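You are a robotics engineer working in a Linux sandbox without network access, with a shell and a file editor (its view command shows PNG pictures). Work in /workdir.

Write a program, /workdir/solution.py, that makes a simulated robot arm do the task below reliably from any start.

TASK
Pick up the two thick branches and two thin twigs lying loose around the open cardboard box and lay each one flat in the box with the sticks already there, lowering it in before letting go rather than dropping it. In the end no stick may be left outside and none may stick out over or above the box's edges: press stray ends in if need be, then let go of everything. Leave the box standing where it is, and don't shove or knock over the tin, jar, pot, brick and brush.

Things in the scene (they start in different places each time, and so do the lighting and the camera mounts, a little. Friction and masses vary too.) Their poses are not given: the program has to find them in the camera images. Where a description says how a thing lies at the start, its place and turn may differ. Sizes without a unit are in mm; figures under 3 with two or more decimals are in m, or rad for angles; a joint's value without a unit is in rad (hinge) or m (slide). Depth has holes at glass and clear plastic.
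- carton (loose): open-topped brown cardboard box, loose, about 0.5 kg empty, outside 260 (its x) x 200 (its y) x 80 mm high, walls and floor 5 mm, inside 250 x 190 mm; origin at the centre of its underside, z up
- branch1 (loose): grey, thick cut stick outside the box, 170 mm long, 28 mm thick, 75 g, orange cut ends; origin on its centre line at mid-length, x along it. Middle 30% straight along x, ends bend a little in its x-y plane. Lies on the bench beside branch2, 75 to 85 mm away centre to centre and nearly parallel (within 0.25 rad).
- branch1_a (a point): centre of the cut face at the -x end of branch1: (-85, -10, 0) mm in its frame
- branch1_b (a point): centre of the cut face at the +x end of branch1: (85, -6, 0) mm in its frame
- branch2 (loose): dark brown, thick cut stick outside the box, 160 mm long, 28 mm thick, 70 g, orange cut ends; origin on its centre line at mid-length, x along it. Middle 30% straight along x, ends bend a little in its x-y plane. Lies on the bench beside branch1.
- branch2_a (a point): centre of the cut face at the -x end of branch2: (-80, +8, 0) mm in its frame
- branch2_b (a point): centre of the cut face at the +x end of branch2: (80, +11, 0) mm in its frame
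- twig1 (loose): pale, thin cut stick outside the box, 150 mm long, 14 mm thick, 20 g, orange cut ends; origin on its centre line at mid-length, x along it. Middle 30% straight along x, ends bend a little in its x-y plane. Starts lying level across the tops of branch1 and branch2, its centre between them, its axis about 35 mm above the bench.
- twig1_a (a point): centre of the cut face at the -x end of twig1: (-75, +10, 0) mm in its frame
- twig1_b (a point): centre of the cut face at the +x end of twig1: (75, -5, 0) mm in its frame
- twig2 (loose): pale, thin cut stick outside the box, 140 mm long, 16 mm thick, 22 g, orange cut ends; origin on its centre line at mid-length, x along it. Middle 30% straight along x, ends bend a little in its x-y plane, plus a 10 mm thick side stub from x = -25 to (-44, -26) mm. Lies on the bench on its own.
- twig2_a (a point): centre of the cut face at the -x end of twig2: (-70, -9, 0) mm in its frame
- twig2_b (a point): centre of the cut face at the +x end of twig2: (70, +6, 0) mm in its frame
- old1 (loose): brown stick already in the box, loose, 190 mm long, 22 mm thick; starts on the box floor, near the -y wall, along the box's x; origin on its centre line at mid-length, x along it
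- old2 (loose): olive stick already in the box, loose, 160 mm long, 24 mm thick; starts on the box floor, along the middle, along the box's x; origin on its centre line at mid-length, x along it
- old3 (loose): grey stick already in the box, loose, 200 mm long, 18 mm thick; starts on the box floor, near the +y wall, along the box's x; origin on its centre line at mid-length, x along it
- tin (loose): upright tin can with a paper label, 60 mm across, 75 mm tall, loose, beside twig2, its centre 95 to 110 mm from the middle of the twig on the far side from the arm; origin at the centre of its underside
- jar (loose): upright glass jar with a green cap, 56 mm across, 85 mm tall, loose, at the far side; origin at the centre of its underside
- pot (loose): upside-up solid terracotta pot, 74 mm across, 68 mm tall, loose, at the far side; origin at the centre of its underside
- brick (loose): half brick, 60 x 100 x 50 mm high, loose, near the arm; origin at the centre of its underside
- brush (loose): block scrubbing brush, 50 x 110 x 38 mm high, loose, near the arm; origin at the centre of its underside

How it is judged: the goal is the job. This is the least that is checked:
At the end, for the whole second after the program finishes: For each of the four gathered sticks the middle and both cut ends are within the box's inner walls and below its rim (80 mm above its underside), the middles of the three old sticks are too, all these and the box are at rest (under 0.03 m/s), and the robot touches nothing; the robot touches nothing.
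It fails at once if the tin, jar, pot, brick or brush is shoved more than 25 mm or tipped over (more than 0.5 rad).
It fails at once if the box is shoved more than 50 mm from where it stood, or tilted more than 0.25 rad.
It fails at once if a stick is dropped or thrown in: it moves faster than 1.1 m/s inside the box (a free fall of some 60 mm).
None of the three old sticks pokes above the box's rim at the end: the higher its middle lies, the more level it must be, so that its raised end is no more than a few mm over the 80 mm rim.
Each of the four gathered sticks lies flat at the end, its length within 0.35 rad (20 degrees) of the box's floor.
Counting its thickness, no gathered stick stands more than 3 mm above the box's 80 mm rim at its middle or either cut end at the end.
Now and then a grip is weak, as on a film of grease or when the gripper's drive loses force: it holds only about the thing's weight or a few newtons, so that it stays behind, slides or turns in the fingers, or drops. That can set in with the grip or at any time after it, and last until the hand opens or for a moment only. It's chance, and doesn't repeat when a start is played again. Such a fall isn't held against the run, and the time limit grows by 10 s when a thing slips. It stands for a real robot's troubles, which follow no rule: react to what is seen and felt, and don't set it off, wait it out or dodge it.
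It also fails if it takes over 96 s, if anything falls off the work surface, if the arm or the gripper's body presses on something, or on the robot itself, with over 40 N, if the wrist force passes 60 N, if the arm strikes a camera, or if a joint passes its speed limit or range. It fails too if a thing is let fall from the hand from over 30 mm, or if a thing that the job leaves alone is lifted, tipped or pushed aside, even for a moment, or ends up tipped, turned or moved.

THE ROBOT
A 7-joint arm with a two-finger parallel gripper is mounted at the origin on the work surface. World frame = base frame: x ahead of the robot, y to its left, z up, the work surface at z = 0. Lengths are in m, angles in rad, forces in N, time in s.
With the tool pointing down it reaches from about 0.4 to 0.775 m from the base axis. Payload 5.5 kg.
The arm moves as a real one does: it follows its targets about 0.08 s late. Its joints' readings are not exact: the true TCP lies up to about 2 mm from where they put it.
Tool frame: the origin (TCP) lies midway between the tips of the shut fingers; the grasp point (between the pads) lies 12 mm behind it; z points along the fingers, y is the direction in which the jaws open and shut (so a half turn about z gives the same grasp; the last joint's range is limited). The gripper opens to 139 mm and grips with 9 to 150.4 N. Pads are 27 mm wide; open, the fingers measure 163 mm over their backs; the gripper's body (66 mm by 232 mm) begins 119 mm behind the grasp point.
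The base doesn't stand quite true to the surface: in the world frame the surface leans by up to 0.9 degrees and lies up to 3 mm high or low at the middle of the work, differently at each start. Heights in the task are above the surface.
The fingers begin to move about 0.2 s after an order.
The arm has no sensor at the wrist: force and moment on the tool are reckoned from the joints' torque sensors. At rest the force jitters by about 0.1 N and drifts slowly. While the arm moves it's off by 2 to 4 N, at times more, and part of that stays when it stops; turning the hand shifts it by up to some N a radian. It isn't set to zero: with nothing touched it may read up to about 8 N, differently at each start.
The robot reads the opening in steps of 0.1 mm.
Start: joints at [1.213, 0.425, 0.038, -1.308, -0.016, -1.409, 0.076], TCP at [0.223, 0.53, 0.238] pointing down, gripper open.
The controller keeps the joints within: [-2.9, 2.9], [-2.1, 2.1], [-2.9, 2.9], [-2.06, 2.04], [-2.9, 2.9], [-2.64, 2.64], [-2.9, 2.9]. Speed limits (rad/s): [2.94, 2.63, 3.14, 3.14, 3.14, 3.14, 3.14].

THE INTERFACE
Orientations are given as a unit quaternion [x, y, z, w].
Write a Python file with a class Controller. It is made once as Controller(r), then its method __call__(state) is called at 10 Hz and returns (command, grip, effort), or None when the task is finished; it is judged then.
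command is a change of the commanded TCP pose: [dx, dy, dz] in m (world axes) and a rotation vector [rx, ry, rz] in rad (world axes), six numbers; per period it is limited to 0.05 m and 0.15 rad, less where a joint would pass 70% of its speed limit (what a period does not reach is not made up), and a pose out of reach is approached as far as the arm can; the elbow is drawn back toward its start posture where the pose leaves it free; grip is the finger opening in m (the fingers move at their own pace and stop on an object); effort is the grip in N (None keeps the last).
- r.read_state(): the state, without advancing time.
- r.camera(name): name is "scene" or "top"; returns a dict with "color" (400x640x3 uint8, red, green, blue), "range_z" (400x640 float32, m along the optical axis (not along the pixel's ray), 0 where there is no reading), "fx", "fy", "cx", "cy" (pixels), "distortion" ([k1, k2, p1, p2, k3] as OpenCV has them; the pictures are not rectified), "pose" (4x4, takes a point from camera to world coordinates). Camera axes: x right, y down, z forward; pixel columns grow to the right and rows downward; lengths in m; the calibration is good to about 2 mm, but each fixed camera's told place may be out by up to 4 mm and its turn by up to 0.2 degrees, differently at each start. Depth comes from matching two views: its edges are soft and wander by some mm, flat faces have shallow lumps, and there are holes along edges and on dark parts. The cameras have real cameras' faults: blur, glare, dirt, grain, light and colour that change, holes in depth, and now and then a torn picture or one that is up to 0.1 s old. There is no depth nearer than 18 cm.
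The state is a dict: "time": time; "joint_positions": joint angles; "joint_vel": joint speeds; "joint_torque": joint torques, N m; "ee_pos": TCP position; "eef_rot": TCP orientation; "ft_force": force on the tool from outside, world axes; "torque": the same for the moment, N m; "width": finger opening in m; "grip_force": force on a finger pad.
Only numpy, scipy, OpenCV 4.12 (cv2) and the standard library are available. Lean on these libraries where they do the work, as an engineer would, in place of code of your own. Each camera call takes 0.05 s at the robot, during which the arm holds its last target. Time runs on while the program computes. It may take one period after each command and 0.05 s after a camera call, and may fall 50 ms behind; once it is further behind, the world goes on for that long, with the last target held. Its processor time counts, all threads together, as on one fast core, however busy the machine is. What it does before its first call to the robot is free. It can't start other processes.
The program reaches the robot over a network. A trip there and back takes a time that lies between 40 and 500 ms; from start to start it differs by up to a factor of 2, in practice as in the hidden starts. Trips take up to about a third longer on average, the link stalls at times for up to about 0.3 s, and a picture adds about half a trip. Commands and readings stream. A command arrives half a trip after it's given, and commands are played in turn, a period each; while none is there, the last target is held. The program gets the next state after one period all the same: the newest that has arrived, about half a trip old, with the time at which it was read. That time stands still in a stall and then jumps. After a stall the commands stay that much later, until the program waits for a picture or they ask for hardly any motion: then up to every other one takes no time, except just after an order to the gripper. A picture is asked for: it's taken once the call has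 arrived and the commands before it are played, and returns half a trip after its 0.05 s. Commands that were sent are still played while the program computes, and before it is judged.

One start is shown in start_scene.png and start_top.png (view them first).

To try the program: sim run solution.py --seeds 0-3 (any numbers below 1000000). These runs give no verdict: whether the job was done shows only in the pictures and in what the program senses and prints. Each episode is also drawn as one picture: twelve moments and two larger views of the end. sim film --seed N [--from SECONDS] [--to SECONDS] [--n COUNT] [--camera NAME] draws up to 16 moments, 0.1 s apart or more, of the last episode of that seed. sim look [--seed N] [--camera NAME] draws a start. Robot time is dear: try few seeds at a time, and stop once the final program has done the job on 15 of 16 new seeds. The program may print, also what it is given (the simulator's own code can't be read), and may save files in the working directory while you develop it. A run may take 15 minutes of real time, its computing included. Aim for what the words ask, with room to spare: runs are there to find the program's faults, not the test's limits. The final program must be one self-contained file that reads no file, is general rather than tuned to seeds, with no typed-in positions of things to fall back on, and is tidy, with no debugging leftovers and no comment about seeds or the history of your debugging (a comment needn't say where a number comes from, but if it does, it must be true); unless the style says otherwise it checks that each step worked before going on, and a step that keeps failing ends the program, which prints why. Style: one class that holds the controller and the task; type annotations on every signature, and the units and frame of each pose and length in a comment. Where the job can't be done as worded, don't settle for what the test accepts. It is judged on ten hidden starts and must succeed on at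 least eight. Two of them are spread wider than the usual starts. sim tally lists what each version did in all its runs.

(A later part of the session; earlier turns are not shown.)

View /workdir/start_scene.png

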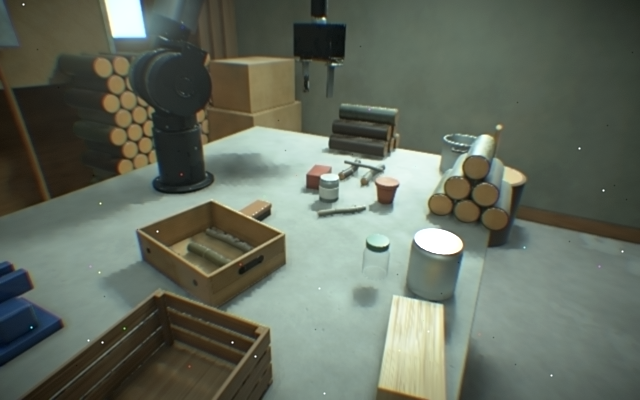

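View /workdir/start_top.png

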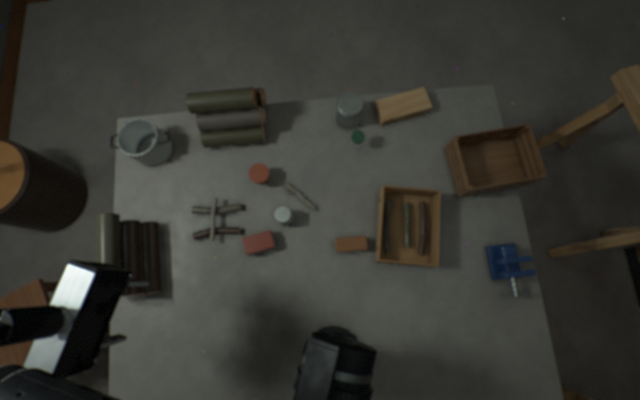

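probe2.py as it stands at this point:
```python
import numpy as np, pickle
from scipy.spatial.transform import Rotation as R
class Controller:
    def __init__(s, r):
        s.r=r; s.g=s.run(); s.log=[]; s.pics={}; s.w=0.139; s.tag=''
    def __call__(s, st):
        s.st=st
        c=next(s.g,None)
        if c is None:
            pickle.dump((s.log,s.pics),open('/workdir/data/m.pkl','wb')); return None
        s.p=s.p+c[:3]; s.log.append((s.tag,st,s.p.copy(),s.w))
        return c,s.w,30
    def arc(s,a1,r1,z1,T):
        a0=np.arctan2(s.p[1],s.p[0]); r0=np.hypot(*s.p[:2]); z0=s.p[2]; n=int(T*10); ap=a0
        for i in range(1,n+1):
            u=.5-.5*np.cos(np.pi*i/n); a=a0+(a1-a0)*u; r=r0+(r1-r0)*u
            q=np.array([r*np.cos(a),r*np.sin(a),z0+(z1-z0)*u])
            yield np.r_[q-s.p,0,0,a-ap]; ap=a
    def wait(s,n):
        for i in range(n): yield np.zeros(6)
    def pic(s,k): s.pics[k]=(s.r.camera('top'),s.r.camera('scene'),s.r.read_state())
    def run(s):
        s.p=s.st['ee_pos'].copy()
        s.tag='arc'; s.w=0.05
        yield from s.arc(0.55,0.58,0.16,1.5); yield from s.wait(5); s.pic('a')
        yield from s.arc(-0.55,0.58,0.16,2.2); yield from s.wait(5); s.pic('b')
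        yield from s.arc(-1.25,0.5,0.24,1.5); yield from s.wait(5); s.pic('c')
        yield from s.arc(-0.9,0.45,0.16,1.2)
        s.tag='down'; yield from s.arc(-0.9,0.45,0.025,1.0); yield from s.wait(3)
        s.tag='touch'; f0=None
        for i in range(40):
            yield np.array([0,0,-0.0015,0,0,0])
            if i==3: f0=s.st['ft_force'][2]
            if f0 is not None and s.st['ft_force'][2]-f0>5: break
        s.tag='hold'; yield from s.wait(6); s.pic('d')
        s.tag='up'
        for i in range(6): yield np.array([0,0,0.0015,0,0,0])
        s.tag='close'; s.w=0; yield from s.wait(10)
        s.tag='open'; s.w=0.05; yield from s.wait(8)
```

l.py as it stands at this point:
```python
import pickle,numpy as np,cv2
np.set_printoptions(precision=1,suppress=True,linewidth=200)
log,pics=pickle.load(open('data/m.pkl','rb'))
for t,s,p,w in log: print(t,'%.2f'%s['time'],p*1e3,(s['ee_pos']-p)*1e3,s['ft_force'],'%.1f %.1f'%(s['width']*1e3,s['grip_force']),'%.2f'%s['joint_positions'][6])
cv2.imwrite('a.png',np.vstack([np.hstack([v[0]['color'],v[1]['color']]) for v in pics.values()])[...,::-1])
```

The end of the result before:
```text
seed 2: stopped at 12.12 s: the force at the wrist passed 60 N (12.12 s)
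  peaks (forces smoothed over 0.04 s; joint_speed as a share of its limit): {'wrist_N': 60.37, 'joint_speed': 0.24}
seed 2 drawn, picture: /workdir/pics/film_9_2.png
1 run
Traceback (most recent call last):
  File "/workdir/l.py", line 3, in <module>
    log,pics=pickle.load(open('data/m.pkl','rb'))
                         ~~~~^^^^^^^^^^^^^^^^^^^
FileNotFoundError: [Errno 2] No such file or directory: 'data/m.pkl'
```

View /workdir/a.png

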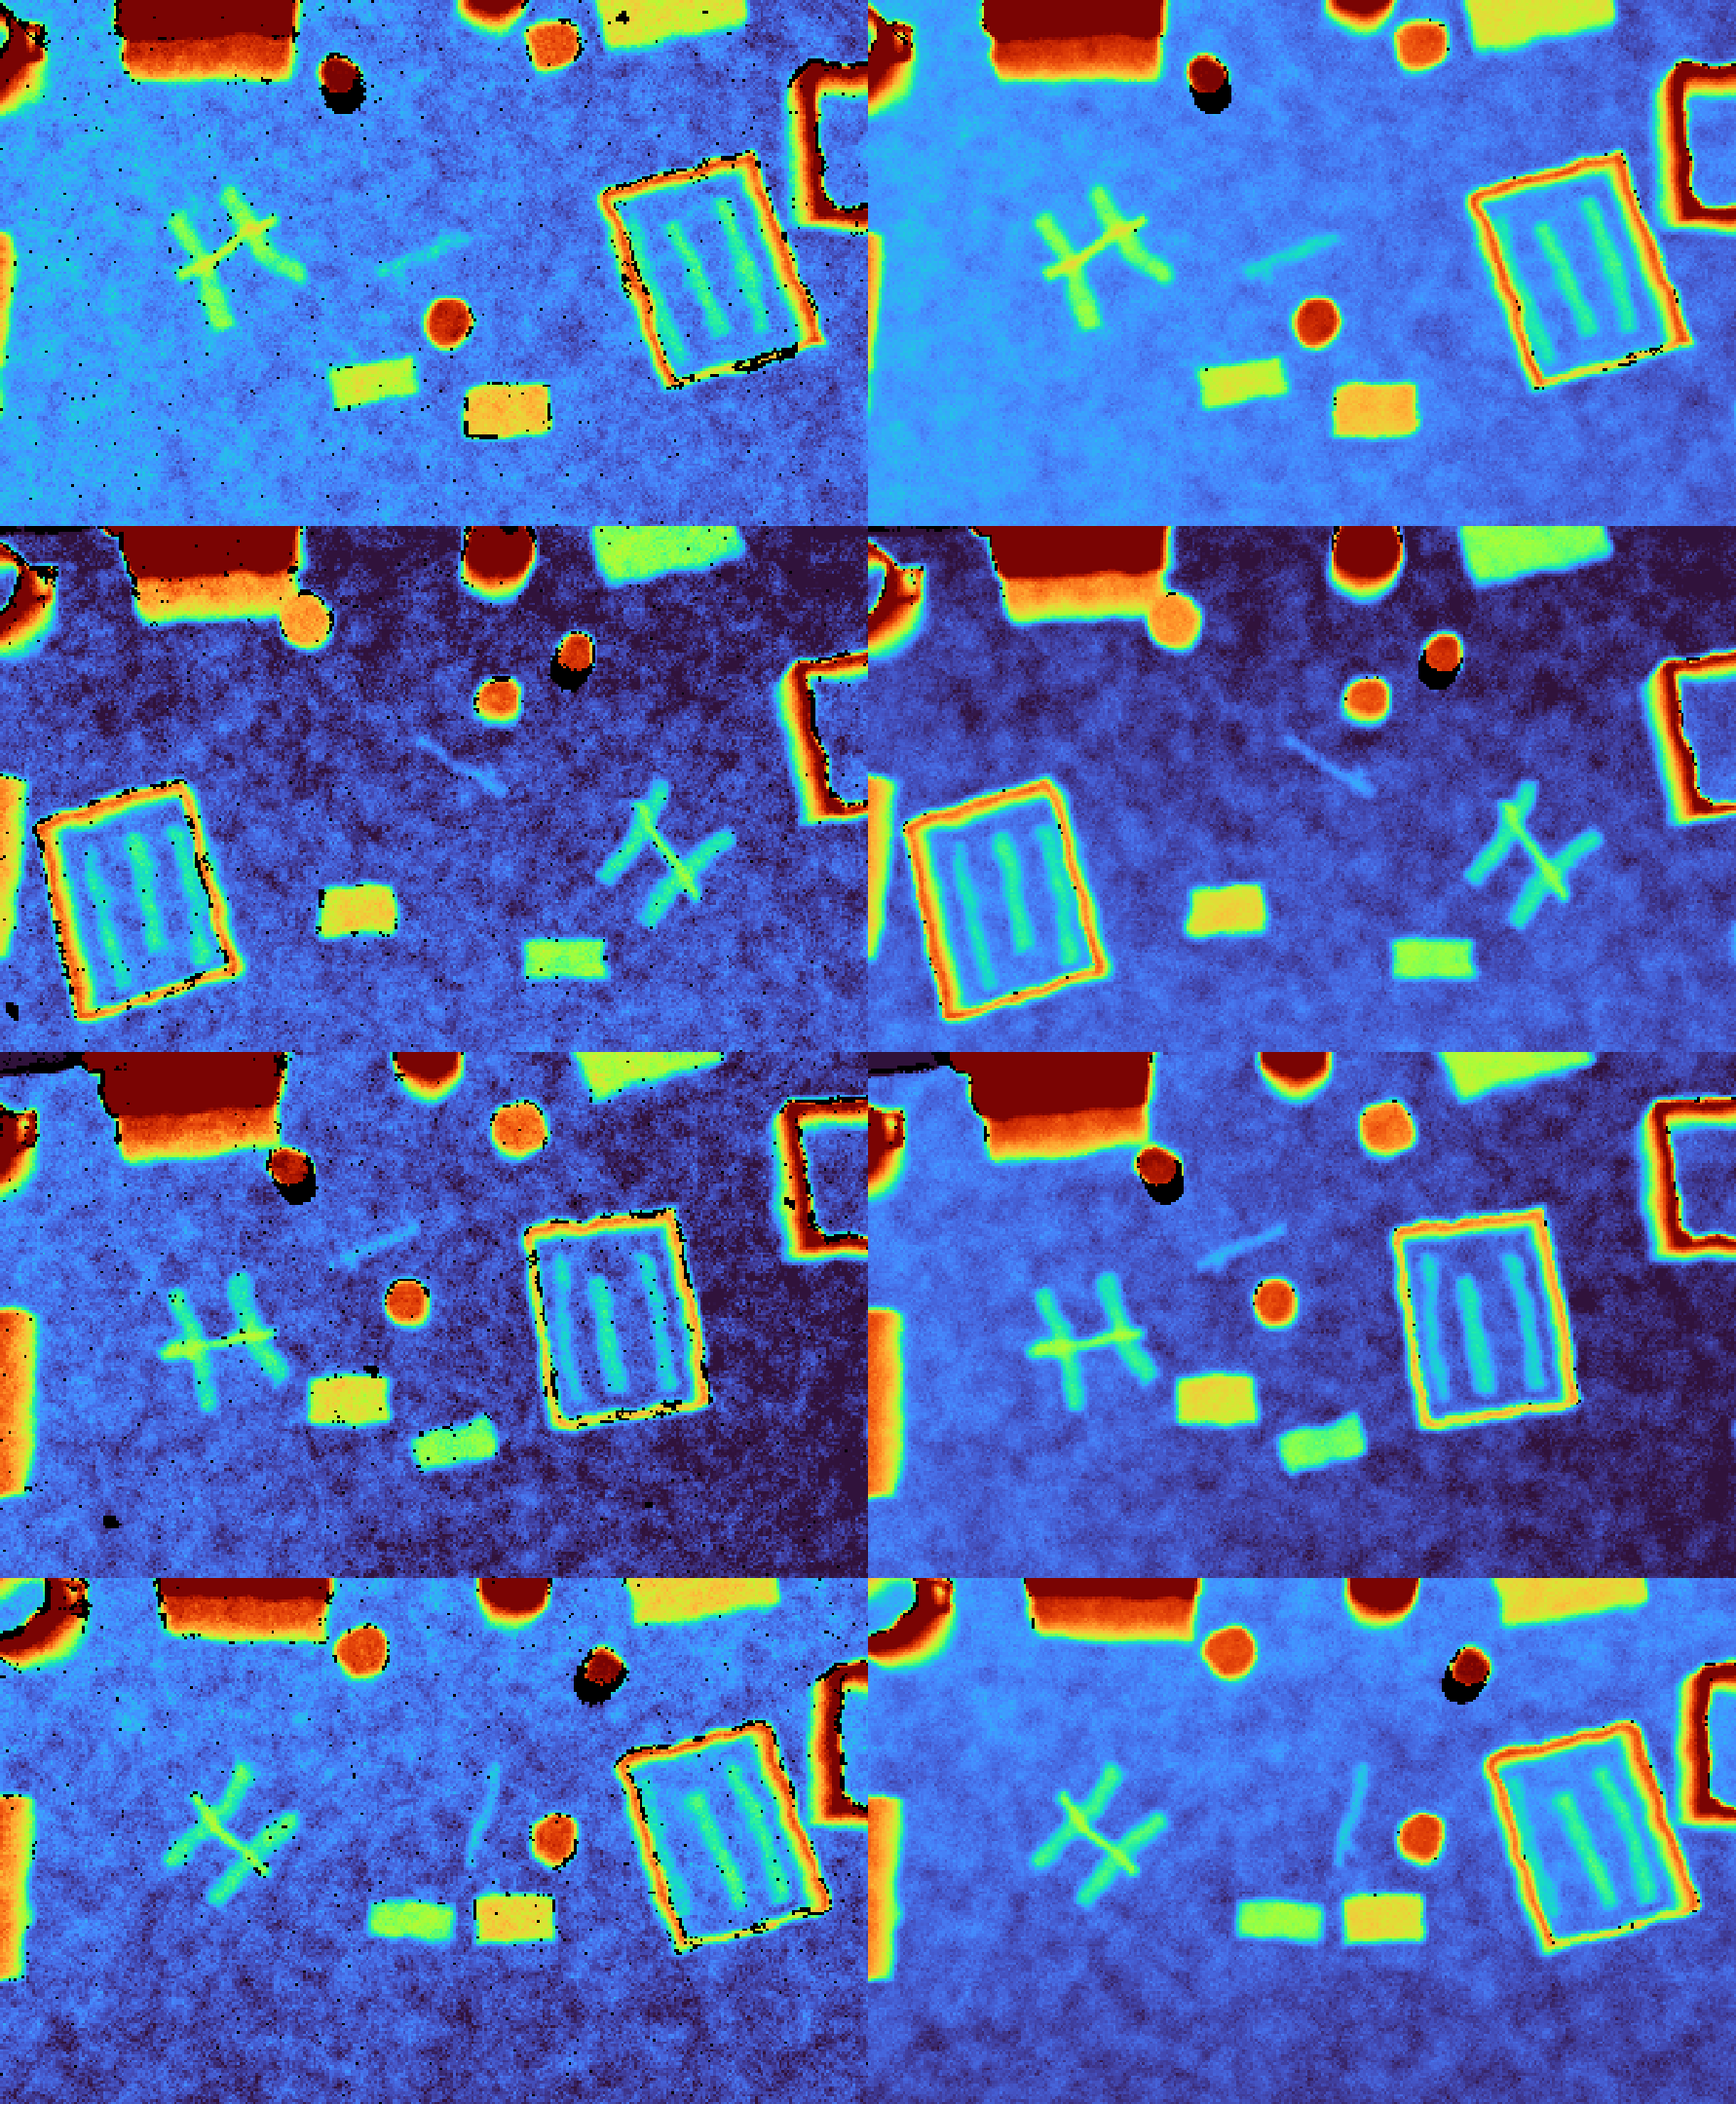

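```bash
cd /workdir; python3 - <<'E'
s=open('probe2.py').read()
s=s.replace("        return c,s.w,30","        pickle.dump((s.log,{}),open('/workdir/data/m.pkl','wb'))\n        return c,s.w,30")
s=s.replace("s.r.read_state())","s.r.read_state()); pickle.dump(s.pics,open('/workdir/data/mp.pkl','wb'))")
s=s.replace("0.45,0.025,1.0","0.45,0.008,1.4").replace("-0.0015,0,0,0","-0.0006,0,0,0").replace(">5: break",">3: break")
open('probe2.py','w').write(s)
E
sed -i "s/^for t,s,p,w/pics=pickle.load(open('data\/mp.pkl','rb'))\nfor t,s,p,w/" l.py; sim run probe2.py --seeds 2; python3 l.py
```

View /workdir/pics/film_9_2.png

View /workdir/a.png

```text
seed 2: ran (17.22 s)
  peaks (forces smoothed over 0.04 s; joint_speed as a share of its limit): {'wrist_N': 56.07, 'joint_speed': 0.24}
seed 2 drawn, picture: /workdir/pics/film_10_2.png
1 run
arc 0.00 [226.2 528.6 237.3] [-3.6  1.5  0.9] [-0.2 -0.5 -4.2] 138.7 0.0 0.08
arc 0.07 [236.9 524.1 234.7] [-14.3   6.    3.4] [-0.5 -0.5 -4.2] 138.7 0.0 0.08
arc 0.17 [254.  516.3 230.7] [-29.4  13.1   7.5] [-2.7 -0.4 -3.5] 138.7 0.0 0.08
arc 0.28 [276.4 505.1 225.2] [-42.7  21.5  11.7] [-3.3 -0.1 -4.1] 132.3 0.0 0.07
arc 0.38 [302.8 490.2 218.6] [-52.6  28.7  14.3] [-2.4  0.5 -4. ] 106.9 0.0 0.07
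arc 0.47 [331.7 471.7 211.1] [-59.5  35.9  16. ] [-0.4  0.2 -4. ] 78.1 0.0 0.06
arc 0.57 [361.4 450.  203.1] [-65.1  44.4  17.7] [-2.5  1.2 -3.3] 54.7 0.0 0.06
arc 0.68 [390.3 426.  195. ] [-65.7  51.   18.8] [-1.4  0.6 -5.2] 50.5 0.0 0.05
arc 0.78 [417.  400.6 187. ] [-62.6  55.2  18.8] [-0.6 -0.8 -3.8] 50.0 0.0 0.04
arc 0.88 [440.5 375.4 179.5] [-56.6  56.5  18.1] [-0.6 -1.1 -3.7] 50.0 0.0 0.04
arc 0.97 [460.  351.9 172.9] [-48.6  54.5  16.5] [-0.5  0.2 -2.6] 50.0 0.0 0.03
arc 1.07 [475.2 331.8 167.5] [-39.3  48.9  14.3] [-0.8 -1.6 -3.1] 50.0 0.0 0.02
arc 1.18 [485.9 316.2 163.4] [-29.4  39.9  11.4] [-0.4 -1.6 -4. ] 50.0 0.0 0.02
arc 1.27 [492.3 306.5 160.9] [-19.4  28.    8.1] [ 0.1 -1.5 -4.9] 50.0 0.0 0.01
arc 1.38 [494.5 303.2 160. ] [-9.5 14.1  4.4] [ 1.2 -2.6 -4.9] 50.0 0.0 0.01
arc 1.48 [494.5 303.2 160. ] [-2.2  3.   1.4] [-0.1 -2.4 -5.9] 50.0 0.0 0.01
arc 1.57 [494.5 303.2 160. ] [ 0.6 -1.6  0.2] [-0.2 -2.6 -3.7] 50.0 0.0 0.01
arc 1.68 [494.5 303.2 160. ] [ 0.1 -0.7 -0.7] [-1.2 -2.3 -4. ] 50.0 0.0 0.01
arc 1.77 [494.5 303.2 160. ] [-0.7  0.9 -0.6] [-1.4 -2.  -5.2] 50.0 0.0 0.01
arc 1.88 [494.5 303.2 160. ] [-0.6  1.2  0.1] [-1.  -2.6 -5.3] 50.0 0.0 0.01
arc 1.98 [496.2 300.4 160. ] [-2.   3.5  0.4] [-0.9 -1.9 -5.2] 50.0 0.0 0.02
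arc 2.33 [501.1 292.1 160. ] [-6.5 11.2  0.5] [-1.6 -1.4 -4.8] 50.0 0.0 0.02
arc 2.43 [508.9 278.2 160. ] [-13.3  23.1   0.2] [-1.9 -0.4 -5. ] 50.0 0.0 0.02
arc 2.53 [519.  258.9 160. ] [-19.4  35.9   0.2] [-1.7  1.7 -6. ] 50.0 0.0 0.02
arc 2.63 [530.6 234.2 160. ] [-23.6  47.5   0.4] [-0.4 -0.6 -4.4] 50.0 0.0 0.02
arc 2.73 [542.8 204.4 160. ] [-25.6  58.3   1.1] [ 0.4  0.8 -4.6] 50.0 0.0 0.02
arc 2.83 [554.5 169.9 160. ] [-25.5  69.    1.4] [-2.8  0.9 -5.6] 50.0 0.0 0.01
arc 2.93 [564.9 131.4 160. ] [-23.5  78.8   1.3] [-1.4  1.  -5.3] 50.0 0.0 0.01
arc 3.03 [573.1  89.5 160. ] [-19.5  87.    1.2] [-0.6 -0.5 -4.5] 50.0 0.0 0.00
arc 3.13 [578.2  45.4 160. ] [-14.   93.1   1.2] [-0.4  0.6 -3.7] 50.0 0.0 -0.00
arc 3.23 [580.   0. 160.] [-7.2 97.   1.2] [-0.5 -1.1 -4.2] 50.0 0.0 -0.01
arc 3.33 [578.2 -45.4 160. ] [ 0.3 98.3  1.1] [ 0.5 -1.1 -4.7] 50.0 0.0 -0.02
arc 3.43 [573.1 -89.5 160. ] [ 7.9 97.   1.1] [-1.1 -0.7 -4.4] 50.0 0.0 -0.02
arc 3.53 [ 564.9 -131.4  160. ] [14.8 93.2  1.1] [-0.3 -0.9 -4.1] 50.0 0.0 -0.03
arc 3.63 [ 554.5 -169.9  160. ] [20.4 87.3  1.1] [-1.1 -2.5 -4.4] 50.0 0.0 -0.03
arc 3.73 [ 542.8 -204.4  160. ] [25.1 82.4  1. ] [-0.9 -0.2 -4.4] 50.0 0.0 -0.04
arc 3.83 [ 530.6 -234.2  160. ] [27.4 72.9  1. ] [-1.5 -0.7 -3.9] 50.0 0.0 -0.04
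arc 3.93 [ 519.  -258.9  160. ] [27.2 61.3  1. ] [-0.8 -1.2 -4.1] 50.0 0.0 -0.05
arc 4.03 [ 508.9 -278.2  160. ] [24.8 49.3  1. ] [ 0.5 -2.6 -5.1] 50.0 0.0 -0.05
arc 4.13 [ 501.1 -292.1  160. ] [20.6 36.9  1. ] [-1.9 -2.5 -4.2] 50.0 0.0 -0.05
arc 4.23 [ 496.2 -300.4  160. ] [14.7 24.3  1. ] [-1.2 -1.  -3.9] 50.0 0.0 -0.05
arc 4.33 [ 494.5 -303.2  160. ] [ 7.6 11.3  0.9] [ 0.1 -2.1 -4.6] 50.0 0.0 -0.05
arc 4.43 [ 494.5 -303.2  160. ] [2.2 1.8 0.4] [-1.2 -1.  -3.2] 50.0 0.0 -0.05
arc 4.53 [ 494.5 -303.2  160. ] [-0.  -1.  -0.1] [-1.3 -0.4 -3.1] 50.0 0.0 -0.05
arc 4.63 [ 494.5 -303.2  160. ] [ 0.1 -0.1  0.1] [-0.7 -0.3 -3.2] 50.0 0.0 -0.04
arc 4.73 [ 494.5 -303.2  160. ] [0.5 1.2 0.4] [-0.3 -1.  -3.3] 50.0 0.0 -0.04
arc 4.83 [ 494.5 -303.2  160. ] [0.4 1.3 0.5] [-0.2 -1.2 -3.7] 50.0 0.0 -0.03
arc 4.93 [ 491.4 -306.5  160.9] [ 3.4  4.1 -0.4] [-0.4 -1.3 -3.6] 50.0 0.0 -0.03
arc 5.28 [ 482.2 -316.1  163.5] [12.4 12.9 -2.9] [ 0.4 -0.2 -3.4] 50.0 0.0 -0.02
arc 5.38 [ 466.9 -331.1  167.6] [25.5 25.9 -7.2] [-0.2  1.  -4.5] 50.0 0.0 -0.02
arc 5.48 [ 445.7 -350.1  173.2] [ 39.8  36.9 -10.8] [-0.1  0.2 -4.7] 50.0 0.0 -0.02
arc 5.58 [ 419.2 -371.4  180. ] [ 52.3  44.1 -13.3] [-1.2  0.6 -5. ] 50.0 0.0 -0.02
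arc 5.68 [ 388.1 -393.1  187.6] [ 64.1  47.7 -15.5] [ 0.5 -0.7 -4.9] 50.0 0.0 -0.02
arc 5.78 [ 353.6 -413.6  195.8] [ 73.3  47.3 -17.2] [ 0.2  0.5 -3.3] 50.0 0.0 -0.02
arc 5.88 [ 317.5 -431.6  204.2] [ 79.2  43.2 -18. ] [-0.1 -1.1 -4.9] 50.0 0.0 -0.03
arc 5.98 [ 281.5 -446.3  212.4] [ 81.3  36.7 -18. ] [-0.3 -2.1 -5.2] 50.0 0.0 -0.03
arc 6.08 [ 247.4 -457.4  220. ] [ 79.3  28.8 -17.2] [-0.6  0.  -4.6] 50.0 0.0 -0.03
arc 6.18 [ 217.  -465.1  226.8] [ 73.1  20.8 -15.6] [-1.6 -0.6 -5.2] 50.0 0.0 -0.04
arc 6.28 [ 191.9 -470.   232.4] [ 63.1  13.6 -13.3] [-1.8 -2.4 -4.9] 50.0 0.0 -0.04
arc 6.38 [ 173.1 -472.8  236.5] [ 50.    7.8 -10.4] [-2.4 -1.3 -4.7] 50.0 0.0 -0.04
arc 6.48 [ 161.6 -474.1  239.1] [34.9  3.7 -7. ] [-3.3 -1.3 -4.7] 50.0 0.0 -0.04
arc 6.58 [ 157.7 -474.5  240. ] [18.4  1.  -3.3] [-2.5 -1.  -4.6] 50.0 0.0 -0.04
arc 6.68 [ 157.7 -474.5  240. ] [ 4.7 -0.5 -0.2] [-2.5 -1.4 -4.9] 50.0 0.0 -0.03
arc 6.78 [ 157.7 -474.5  240. ] [-1.1 -0.8  0.9] [-0.9 -1.3 -4.8] 50.0 0.0 -0.03
arc 6.88 [ 157.7 -474.5  240. ] [-0.4 -0.2  0.5] [-0.1 -0.7 -4.3] 50.0 0.0 -0.03
arc 6.98 [ 157.7 -474.5  240. ] [0.9 0.5 0. ] [-1.3 -0.9 -4.2] 50.0 0.0 -0.02
arc 7.08 [ 157.7 -474.5  240. ] [1.  0.8 0. ] [-1.9 -1.3 -4.1] 50.0 0.0 -0.02
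arc 7.18 [ 160.2 -472.7  238.6] [-2.  -0.9  1.6] [-2.2 -1.  -3.7] 50.0 0.0 -0.02
arc 7.54 [ 167.6 -467.5  234.6] [-9.8 -6.9  5.9] [-2.4 -0.3 -3.7] 50.0 0.0 -0.01
arc 7.64 [ 179.1 -459.   228.3] [-20.2 -14.4  10.7] [-3.6 -1.3 -3.4] 50.0 0.0 -0.01
arc 7.74 [ 193.6 -447.4  220. ] [-29.3 -22.   15.4] [-3.5 -2.3 -3.6] 50.0 0.0 -0.01
arc 7.84 [ 209.6 -433.4  210.4] [-34.7 -28.3  19.6] [-3.9 -2.8 -3.6] 50.0 0.0 -0.00
arc 7.94 [ 226.  -417.8  200. ] [-36.6 -32.9  22.5] [-3.7 -2.7 -2.5] 50.0 0.0 0.01
arc 8.04 [ 241.3 -401.6  189.6] [-35.8 -35.6  23.8] [-2.4 -0.6 -3.9] 50.0 0.0 0.01
arc 8.14 [ 254.7 -386.   180. ] [-32.6 -35.8  23.3] [-3.2 -2.1 -4.1] 50.0 0.0 0.02
arc 8.24 [ 265.5 -372.3  171.7] [-27.5 -33.2  21.3] [-3.2 -1.3 -4.4] 50.0 0.0 0.02
arc 8.34 [ 273.4 -361.6  165.4] [-21.2 -27.8  17.9] [-2.3 -1.8 -4.2] 50.0 0.0 0.03
arc 8.44 [ 278.1 -354.8  161.4] [-14.3 -20.1  13.2] [ 0.  -1.4 -4.9] 50.0 0.0 0.03
arc 8.54 [ 279.7 -352.5  160. ] [ -7.2 -10.9   7.7] [-2.1 -1.7 -5.2] 50.0 0.0 0.04
down 8.64 [ 279.7 -352.5  158.1] [-2.  -3.3  4.9] [-1.4 -2.4 -4.2] 50.0 0.0 0.04
down 8.74 [ 279.7 -352.5  152.5] [ 0.2 -0.1  8.3] [-1.8 -1.8 -4.5] 50.0 0.0 0.04
down 8.84 [ 279.7 -352.5  143.4] [ 0.6 -0.2 16.2] [-1.8 -2.2 -2.9] 50.0 0.0 0.04
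down 8.94 [ 279.7 -352.5  131.4] [ 0.6 -1.  24.5] [-0.9 -1.2 -3.5] 50.0 0.0 0.04
down 9.04 [ 279.7 -352.5  117. ] [ 0.2 -1.1 30.4] [-2.6 -1.3 -2.7] 50.0 0.0 0.04
down 9.14 [ 279.7 -352.5  100.9] [ 0.1 -0.6 34.4] [-2.5 -3.3 -3.4] 50.0 0.0 0.04
down 9.24 [ 279.7 -352.5   84. ] [-0.  -0.4 37.2] [-1.5 -1.4 -4.2] 50.0 0.0 0.04
down 9.34 [ 279.7 -352.5   67.1] [-0.1 -0.3 38.4] [-1.3 -0.8 -2.4] 50.0 0.0 0.03
down 9.44 [ 279.7 -352.5   51. ] [-0.1 -0.2 37.8] [-1.8 -2.1 -2.7] 50.0 0.0 0.03
down 9.54 [ 279.7 -352.5   36.6] [-0.3 -0.1 35.1] [-3.  -2.3 -3.4] 50.0 0.0 0.02
down 9.62 [ 279.7 -352.5   24.6] [-0.4  0.  34.7] [-2.3 -0.9 -2.7] 50.0 0.0 0.02
down 9.74 [ 279.7 -352.5   15.5] [-0.7  0.4 24.7] [-0.7 -1.9 -6.2] 50.0 0.0 0.01
down 9.84 [ 279.7 -352.5    9.9] [-1.6  1.2 22.9] [-3.2 -0.3 -3. ] 50.0 0.0 0.01
down 9.94 [ 279.7 -352.5    8. ] [ 0.8 -1.  17.7] [-2.2 -1.8 -4. ] 50.0 0.0 0.01
down 10.03 [ 279.7 -352.5    8. ] [ 0.4 -0.3  9. ] [-2.2 -0.7 -3.1] 50.0 0.0 0.00
down 10.14 [ 279.7 -352.5    8. ] [-0.5  0.6  1.6] [-1.4 -1.7 -5.7] 50.0 0.0 0.00
down 10.24 [ 279.7 -352.5    8. ] [-0.4  0.5 -0.4] [-1.8 -2.1 -4.8] 50.0 0.0 0.00
touch 10.34 [ 279.7 -352.5    7.4] [-0.2  0.4  0.3] [-1.8 -1.6 -4.4] 50.0 0.0 0.00
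touch 10.44 [ 279.7 -352.5    6.8] [0.1 0.3 1.1] [-1.6 -1.9 -4.5] 50.0 0.0 0.00
touch 10.54 [ 279.7 -352.5    6.2] [0.  0.2 1.9] [-2.2 -1.8 -4.7] 50.0 0.0 -0.00
touch 10.64 [ 279.7 -352.5    5.6] [ 0.3 -0.3  2.5] [-1.8 -1.7 -4.9] 50.0 0.0 -0.00
touch 10.74 [ 279.7 -352.5    5. ] [ 0.7 -0.7  3.1] [-1.4 -1.3 -4.8] 50.0 0.0 -0.00
touch 10.83 [ 279.7 -352.5    4.4] [ 0.8 -0.7  3.1] [-1.7 -2.1 -4.4] 50.0 0.0 -0.00
touch 10.94 [ 279.7 -352.5    3.8] [ 0.5 -0.3  2.6] [-1.4 -2.4 -4.8] 50.0 0.0 -0.00
touch 11.04 [ 279.7 -352.5    3.2] [ 0.3 -0.1  2.3] [-1.3 -2.8 -4.5] 50.0 0.0 -0.00
touch 11.14 [ 279.7 -352.5    2.6] [ 0.2 -0.   2.2] [-1.3 -2.3 -4. ] 50.0 0.0 -0.00
touch 11.24 [ 279.7 -352.5    2. ] [ 0.2 -0.   2.2] [-1.5 -2.2 -3.5] 50.0 0.0 -0.00
touch 11.34 [ 279.7 -352.5    1.4] [ 0.2 -0.   2.2] [-1.4 -2.4 -3.2] 50.0 0.0 -0.00
touch 11.44 [ 279.7 -352.5    0.8] [ 0.2 -0.   2.2] [-2.  -2.5 -3.2] 50.0 0.0 -0.00
touch 11.54 [ 279.7 -352.5    0.2] [0.1 0.  2.1] [-1.9 -2.6 -3.3] 50.0 0.0 -0.00
touch 11.64 [ 279.7 -352.5   -0.4] [0.1 0.  2.1] [-1.9 -2.1 -3.6] 50.0 0.0 -0.01
touch 11.74 [ 279.7 -352.5   -1. ] [0.1 0.  2.1] [-1.5 -2.2 -3.3] 50.0 0.0 -0.01
touch 11.84 [ 279.7 -352.5   -1.6] [0.1 0.  2.1] [-1.1 -2.2 -3.1] 50.0 0.0 -0.01
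touch 11.94 [ 279.7 -352.5   -2.2] [0.1 0.  2.1] [-1.2 -2.3 -2.8] 50.0 0.0 -0.01
touch 12.04 [ 279.7 -352.5   -2.8] [0.1 0.  2.1] [-0.8 -2.3 -2.7] 50.0 0.0 -0.01
touch 12.14 [ 279.7 -352.5   -3.4] [0.1 0.  2.1] [-1.1 -2.  -3.3] 50.0 0.0 -0.01
touch 12.24 [ 279.7 -352.5   -4. ] [0.1 0.  2.1] [-1.  -1.9 -3.3] 50.0 0.0 -0.01
touch 12.34 [ 279.7 -352.5   -4.6] [0.1 0.  2.1] [-0.6 -2.2 -3.1] 50.0 0.0 -0.01
touch 12.44 [ 279.7 -352.5   -5.2] [0.1 0.  2.1] [-0.7 -2.1 -3.1] 50.0 0.0 -0.01
hold 12.54 [ 279.7 -352.5   -5.2] [0.1 0.  1.8] [-0.8  1.1 29. ] 50.0 16.2 -0.01
hold 12.64 [ 279.7 -352.5   -5.2] [ 0.1 -0.   1.8] [-2.9  3.4 35.9] 50.0 19.5 -0.01
hold 12.74 [ 279.7 -352.5   -5.2] [ 0.1 -0.   1.7] [-2.9  5.7 54.1] 50.0 28.6 -0.01
hold 12.84 [ 279.7 -352.5   -5.2] [ 0.1 -0.   1.8] [-3.2  5.3 51.1] 50.0 27.1 -0.01
hold 12.94 [ 279.7 -352.5   -5.2] [ 0.1 -0.   1.8] [-3.3  5.  48.7] 50.0 25.9 -0.01
hold 13.04 [ 279.7 -352.5   -5.2] [ 0.1 -0.   1.8] [-3.2  4.8 46.4] 50.0 24.7 -0.01
up 13.14 [ 279.7 -352.5   -3.7] [ 0.1 -0.   0.3] [-2.9  4.7 49.7] 50.0 26.4 -0.01
up 13.56 [ 279.7 -352.5   -2.2] [ 0.1 -0.  -1.2] [-3.5  5.2 49.3] 50.0 26.1 -0.01
up 13.66 [ 279.7 -352.5   -0.7] [ 0.1 -0.  -2.7] [-1.8  2.5 28.5] 50.0 15.9 -0.01
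up 13.76 [ 279.7 -352.5    0.8] [ 0.   0.2 -4. ] [-0.3 -2.6 -4.1] 50.0 0.0 -0.01
up 13.86 [ 279.7 -352.5    2.3] [-0.6  1.1 -4.6] [-0.4 -2.6 -4.6] 50.0 0.0 -0.01
up 13.96 [ 279.7 -352.5    3.8] [-0.3  0.7 -4. ] [-0.9 -1.7 -5.4] 50.0 0.0 -0.01
close 14.06 [ 279.7 -352.5    3.8] [ 0.   0.3 -1.9] [-1.4 -1.5 -6. ] 50.0 0.0 -0.01
close 14.16 [ 279.7 -352.5    3.8] [ 0.2  0.1 -0.1] [-0.6 -1.3 -5.2] 50.0 0.0 -0.01
close 14.26 [ 279.7 -352.5    3.8] [ 0.4 -0.1  0.6] [-0.8 -1.1 -5.6] 50.0 0.0 -0.01
close 14.36 [ 279.7 -352.5    3.8] [ 0.3 -0.1  0.6] [-1.  -0.9 -5.7] 43.6 0.0 -0.01
close 14.46 [ 279.7 -352.5    3.8] [ 0.3 -0.   0.6] [-1.  -0.9 -5.8] 18.2 0.0 -0.01
close 14.56 [ 279.7 -352.5    3.8] [ 0.3 -0.   0.6] [-0.9 -0.9 -5.7] 2.4 0.0 -0.01
close 14.66 [ 279.7 -352.5    3.8] [ 0.3 -0.2  0.7] [-0.6 -0.7 -5.5] 0.4 0.0 -0.01
close 14.76 [ 279.7 -352.5    3.8] [ 0.3 -0.2  0.7] [-0.7 -0.8 -5.8] 0.4 0.0 -0.01
close 14.86 [ 279.7 -352.5    3.8] [ 0.3 -0.2  0.7] [-0.9 -0.8 -5.8] 0.4 0.0 -0.01
close 14.96 [ 279.7 -352.5    3.8] [ 0.3 -0.2  0.7] [-0.8 -0.8 -5.9] 0.4 0.0 -0.01
open 15.06 [ 279.7 -352.5    3.8] [ 0.3 -0.2  0.6] [-0.9 -0.6 -5.6] 0.4 0.0 -0.01
open 15.16 [ 279.7 -352.5    3.8] [ 0.2 -0.1  0.5] [-1.4 -0.6 -5.6] 0.4 0.0 -0.01
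open 15.26 [ 279.7 -352.5    3.8] [ 0.1 -0.1  0.4] [-1.3 -0.7 -5.5] 0.4 0.0 -0.01
open 15.36 [ 279.7 -352.5    3.8] [0.  0.  0.4] [-1.1 -0.4 -5.3] 5.2 0.0 -0.01
open 15.46 [ 279.7 -352.5    3.8] [ 0.  -0.   0.4] [-1.1 -0.5 -5.3] 29.9 0.0 -0.01
open 15.56 [ 279.7 -352.5    3.8] [0.  0.  0.4] [-1.2 -0.5 -5.2] 47.3 0.0 -0.01
open 15.66 [ 279.7 -352.5    3.8] [-0.  -0.   0.4] [-1.2 -0.4 -5.2] 49.6 0.0 -0.01
open 15.76 [ 279.7 -352.5    3.8] [-0.   0.   0.4] [-1.2 -0.5 -5.2] 50.0 0.0 -0.01
```

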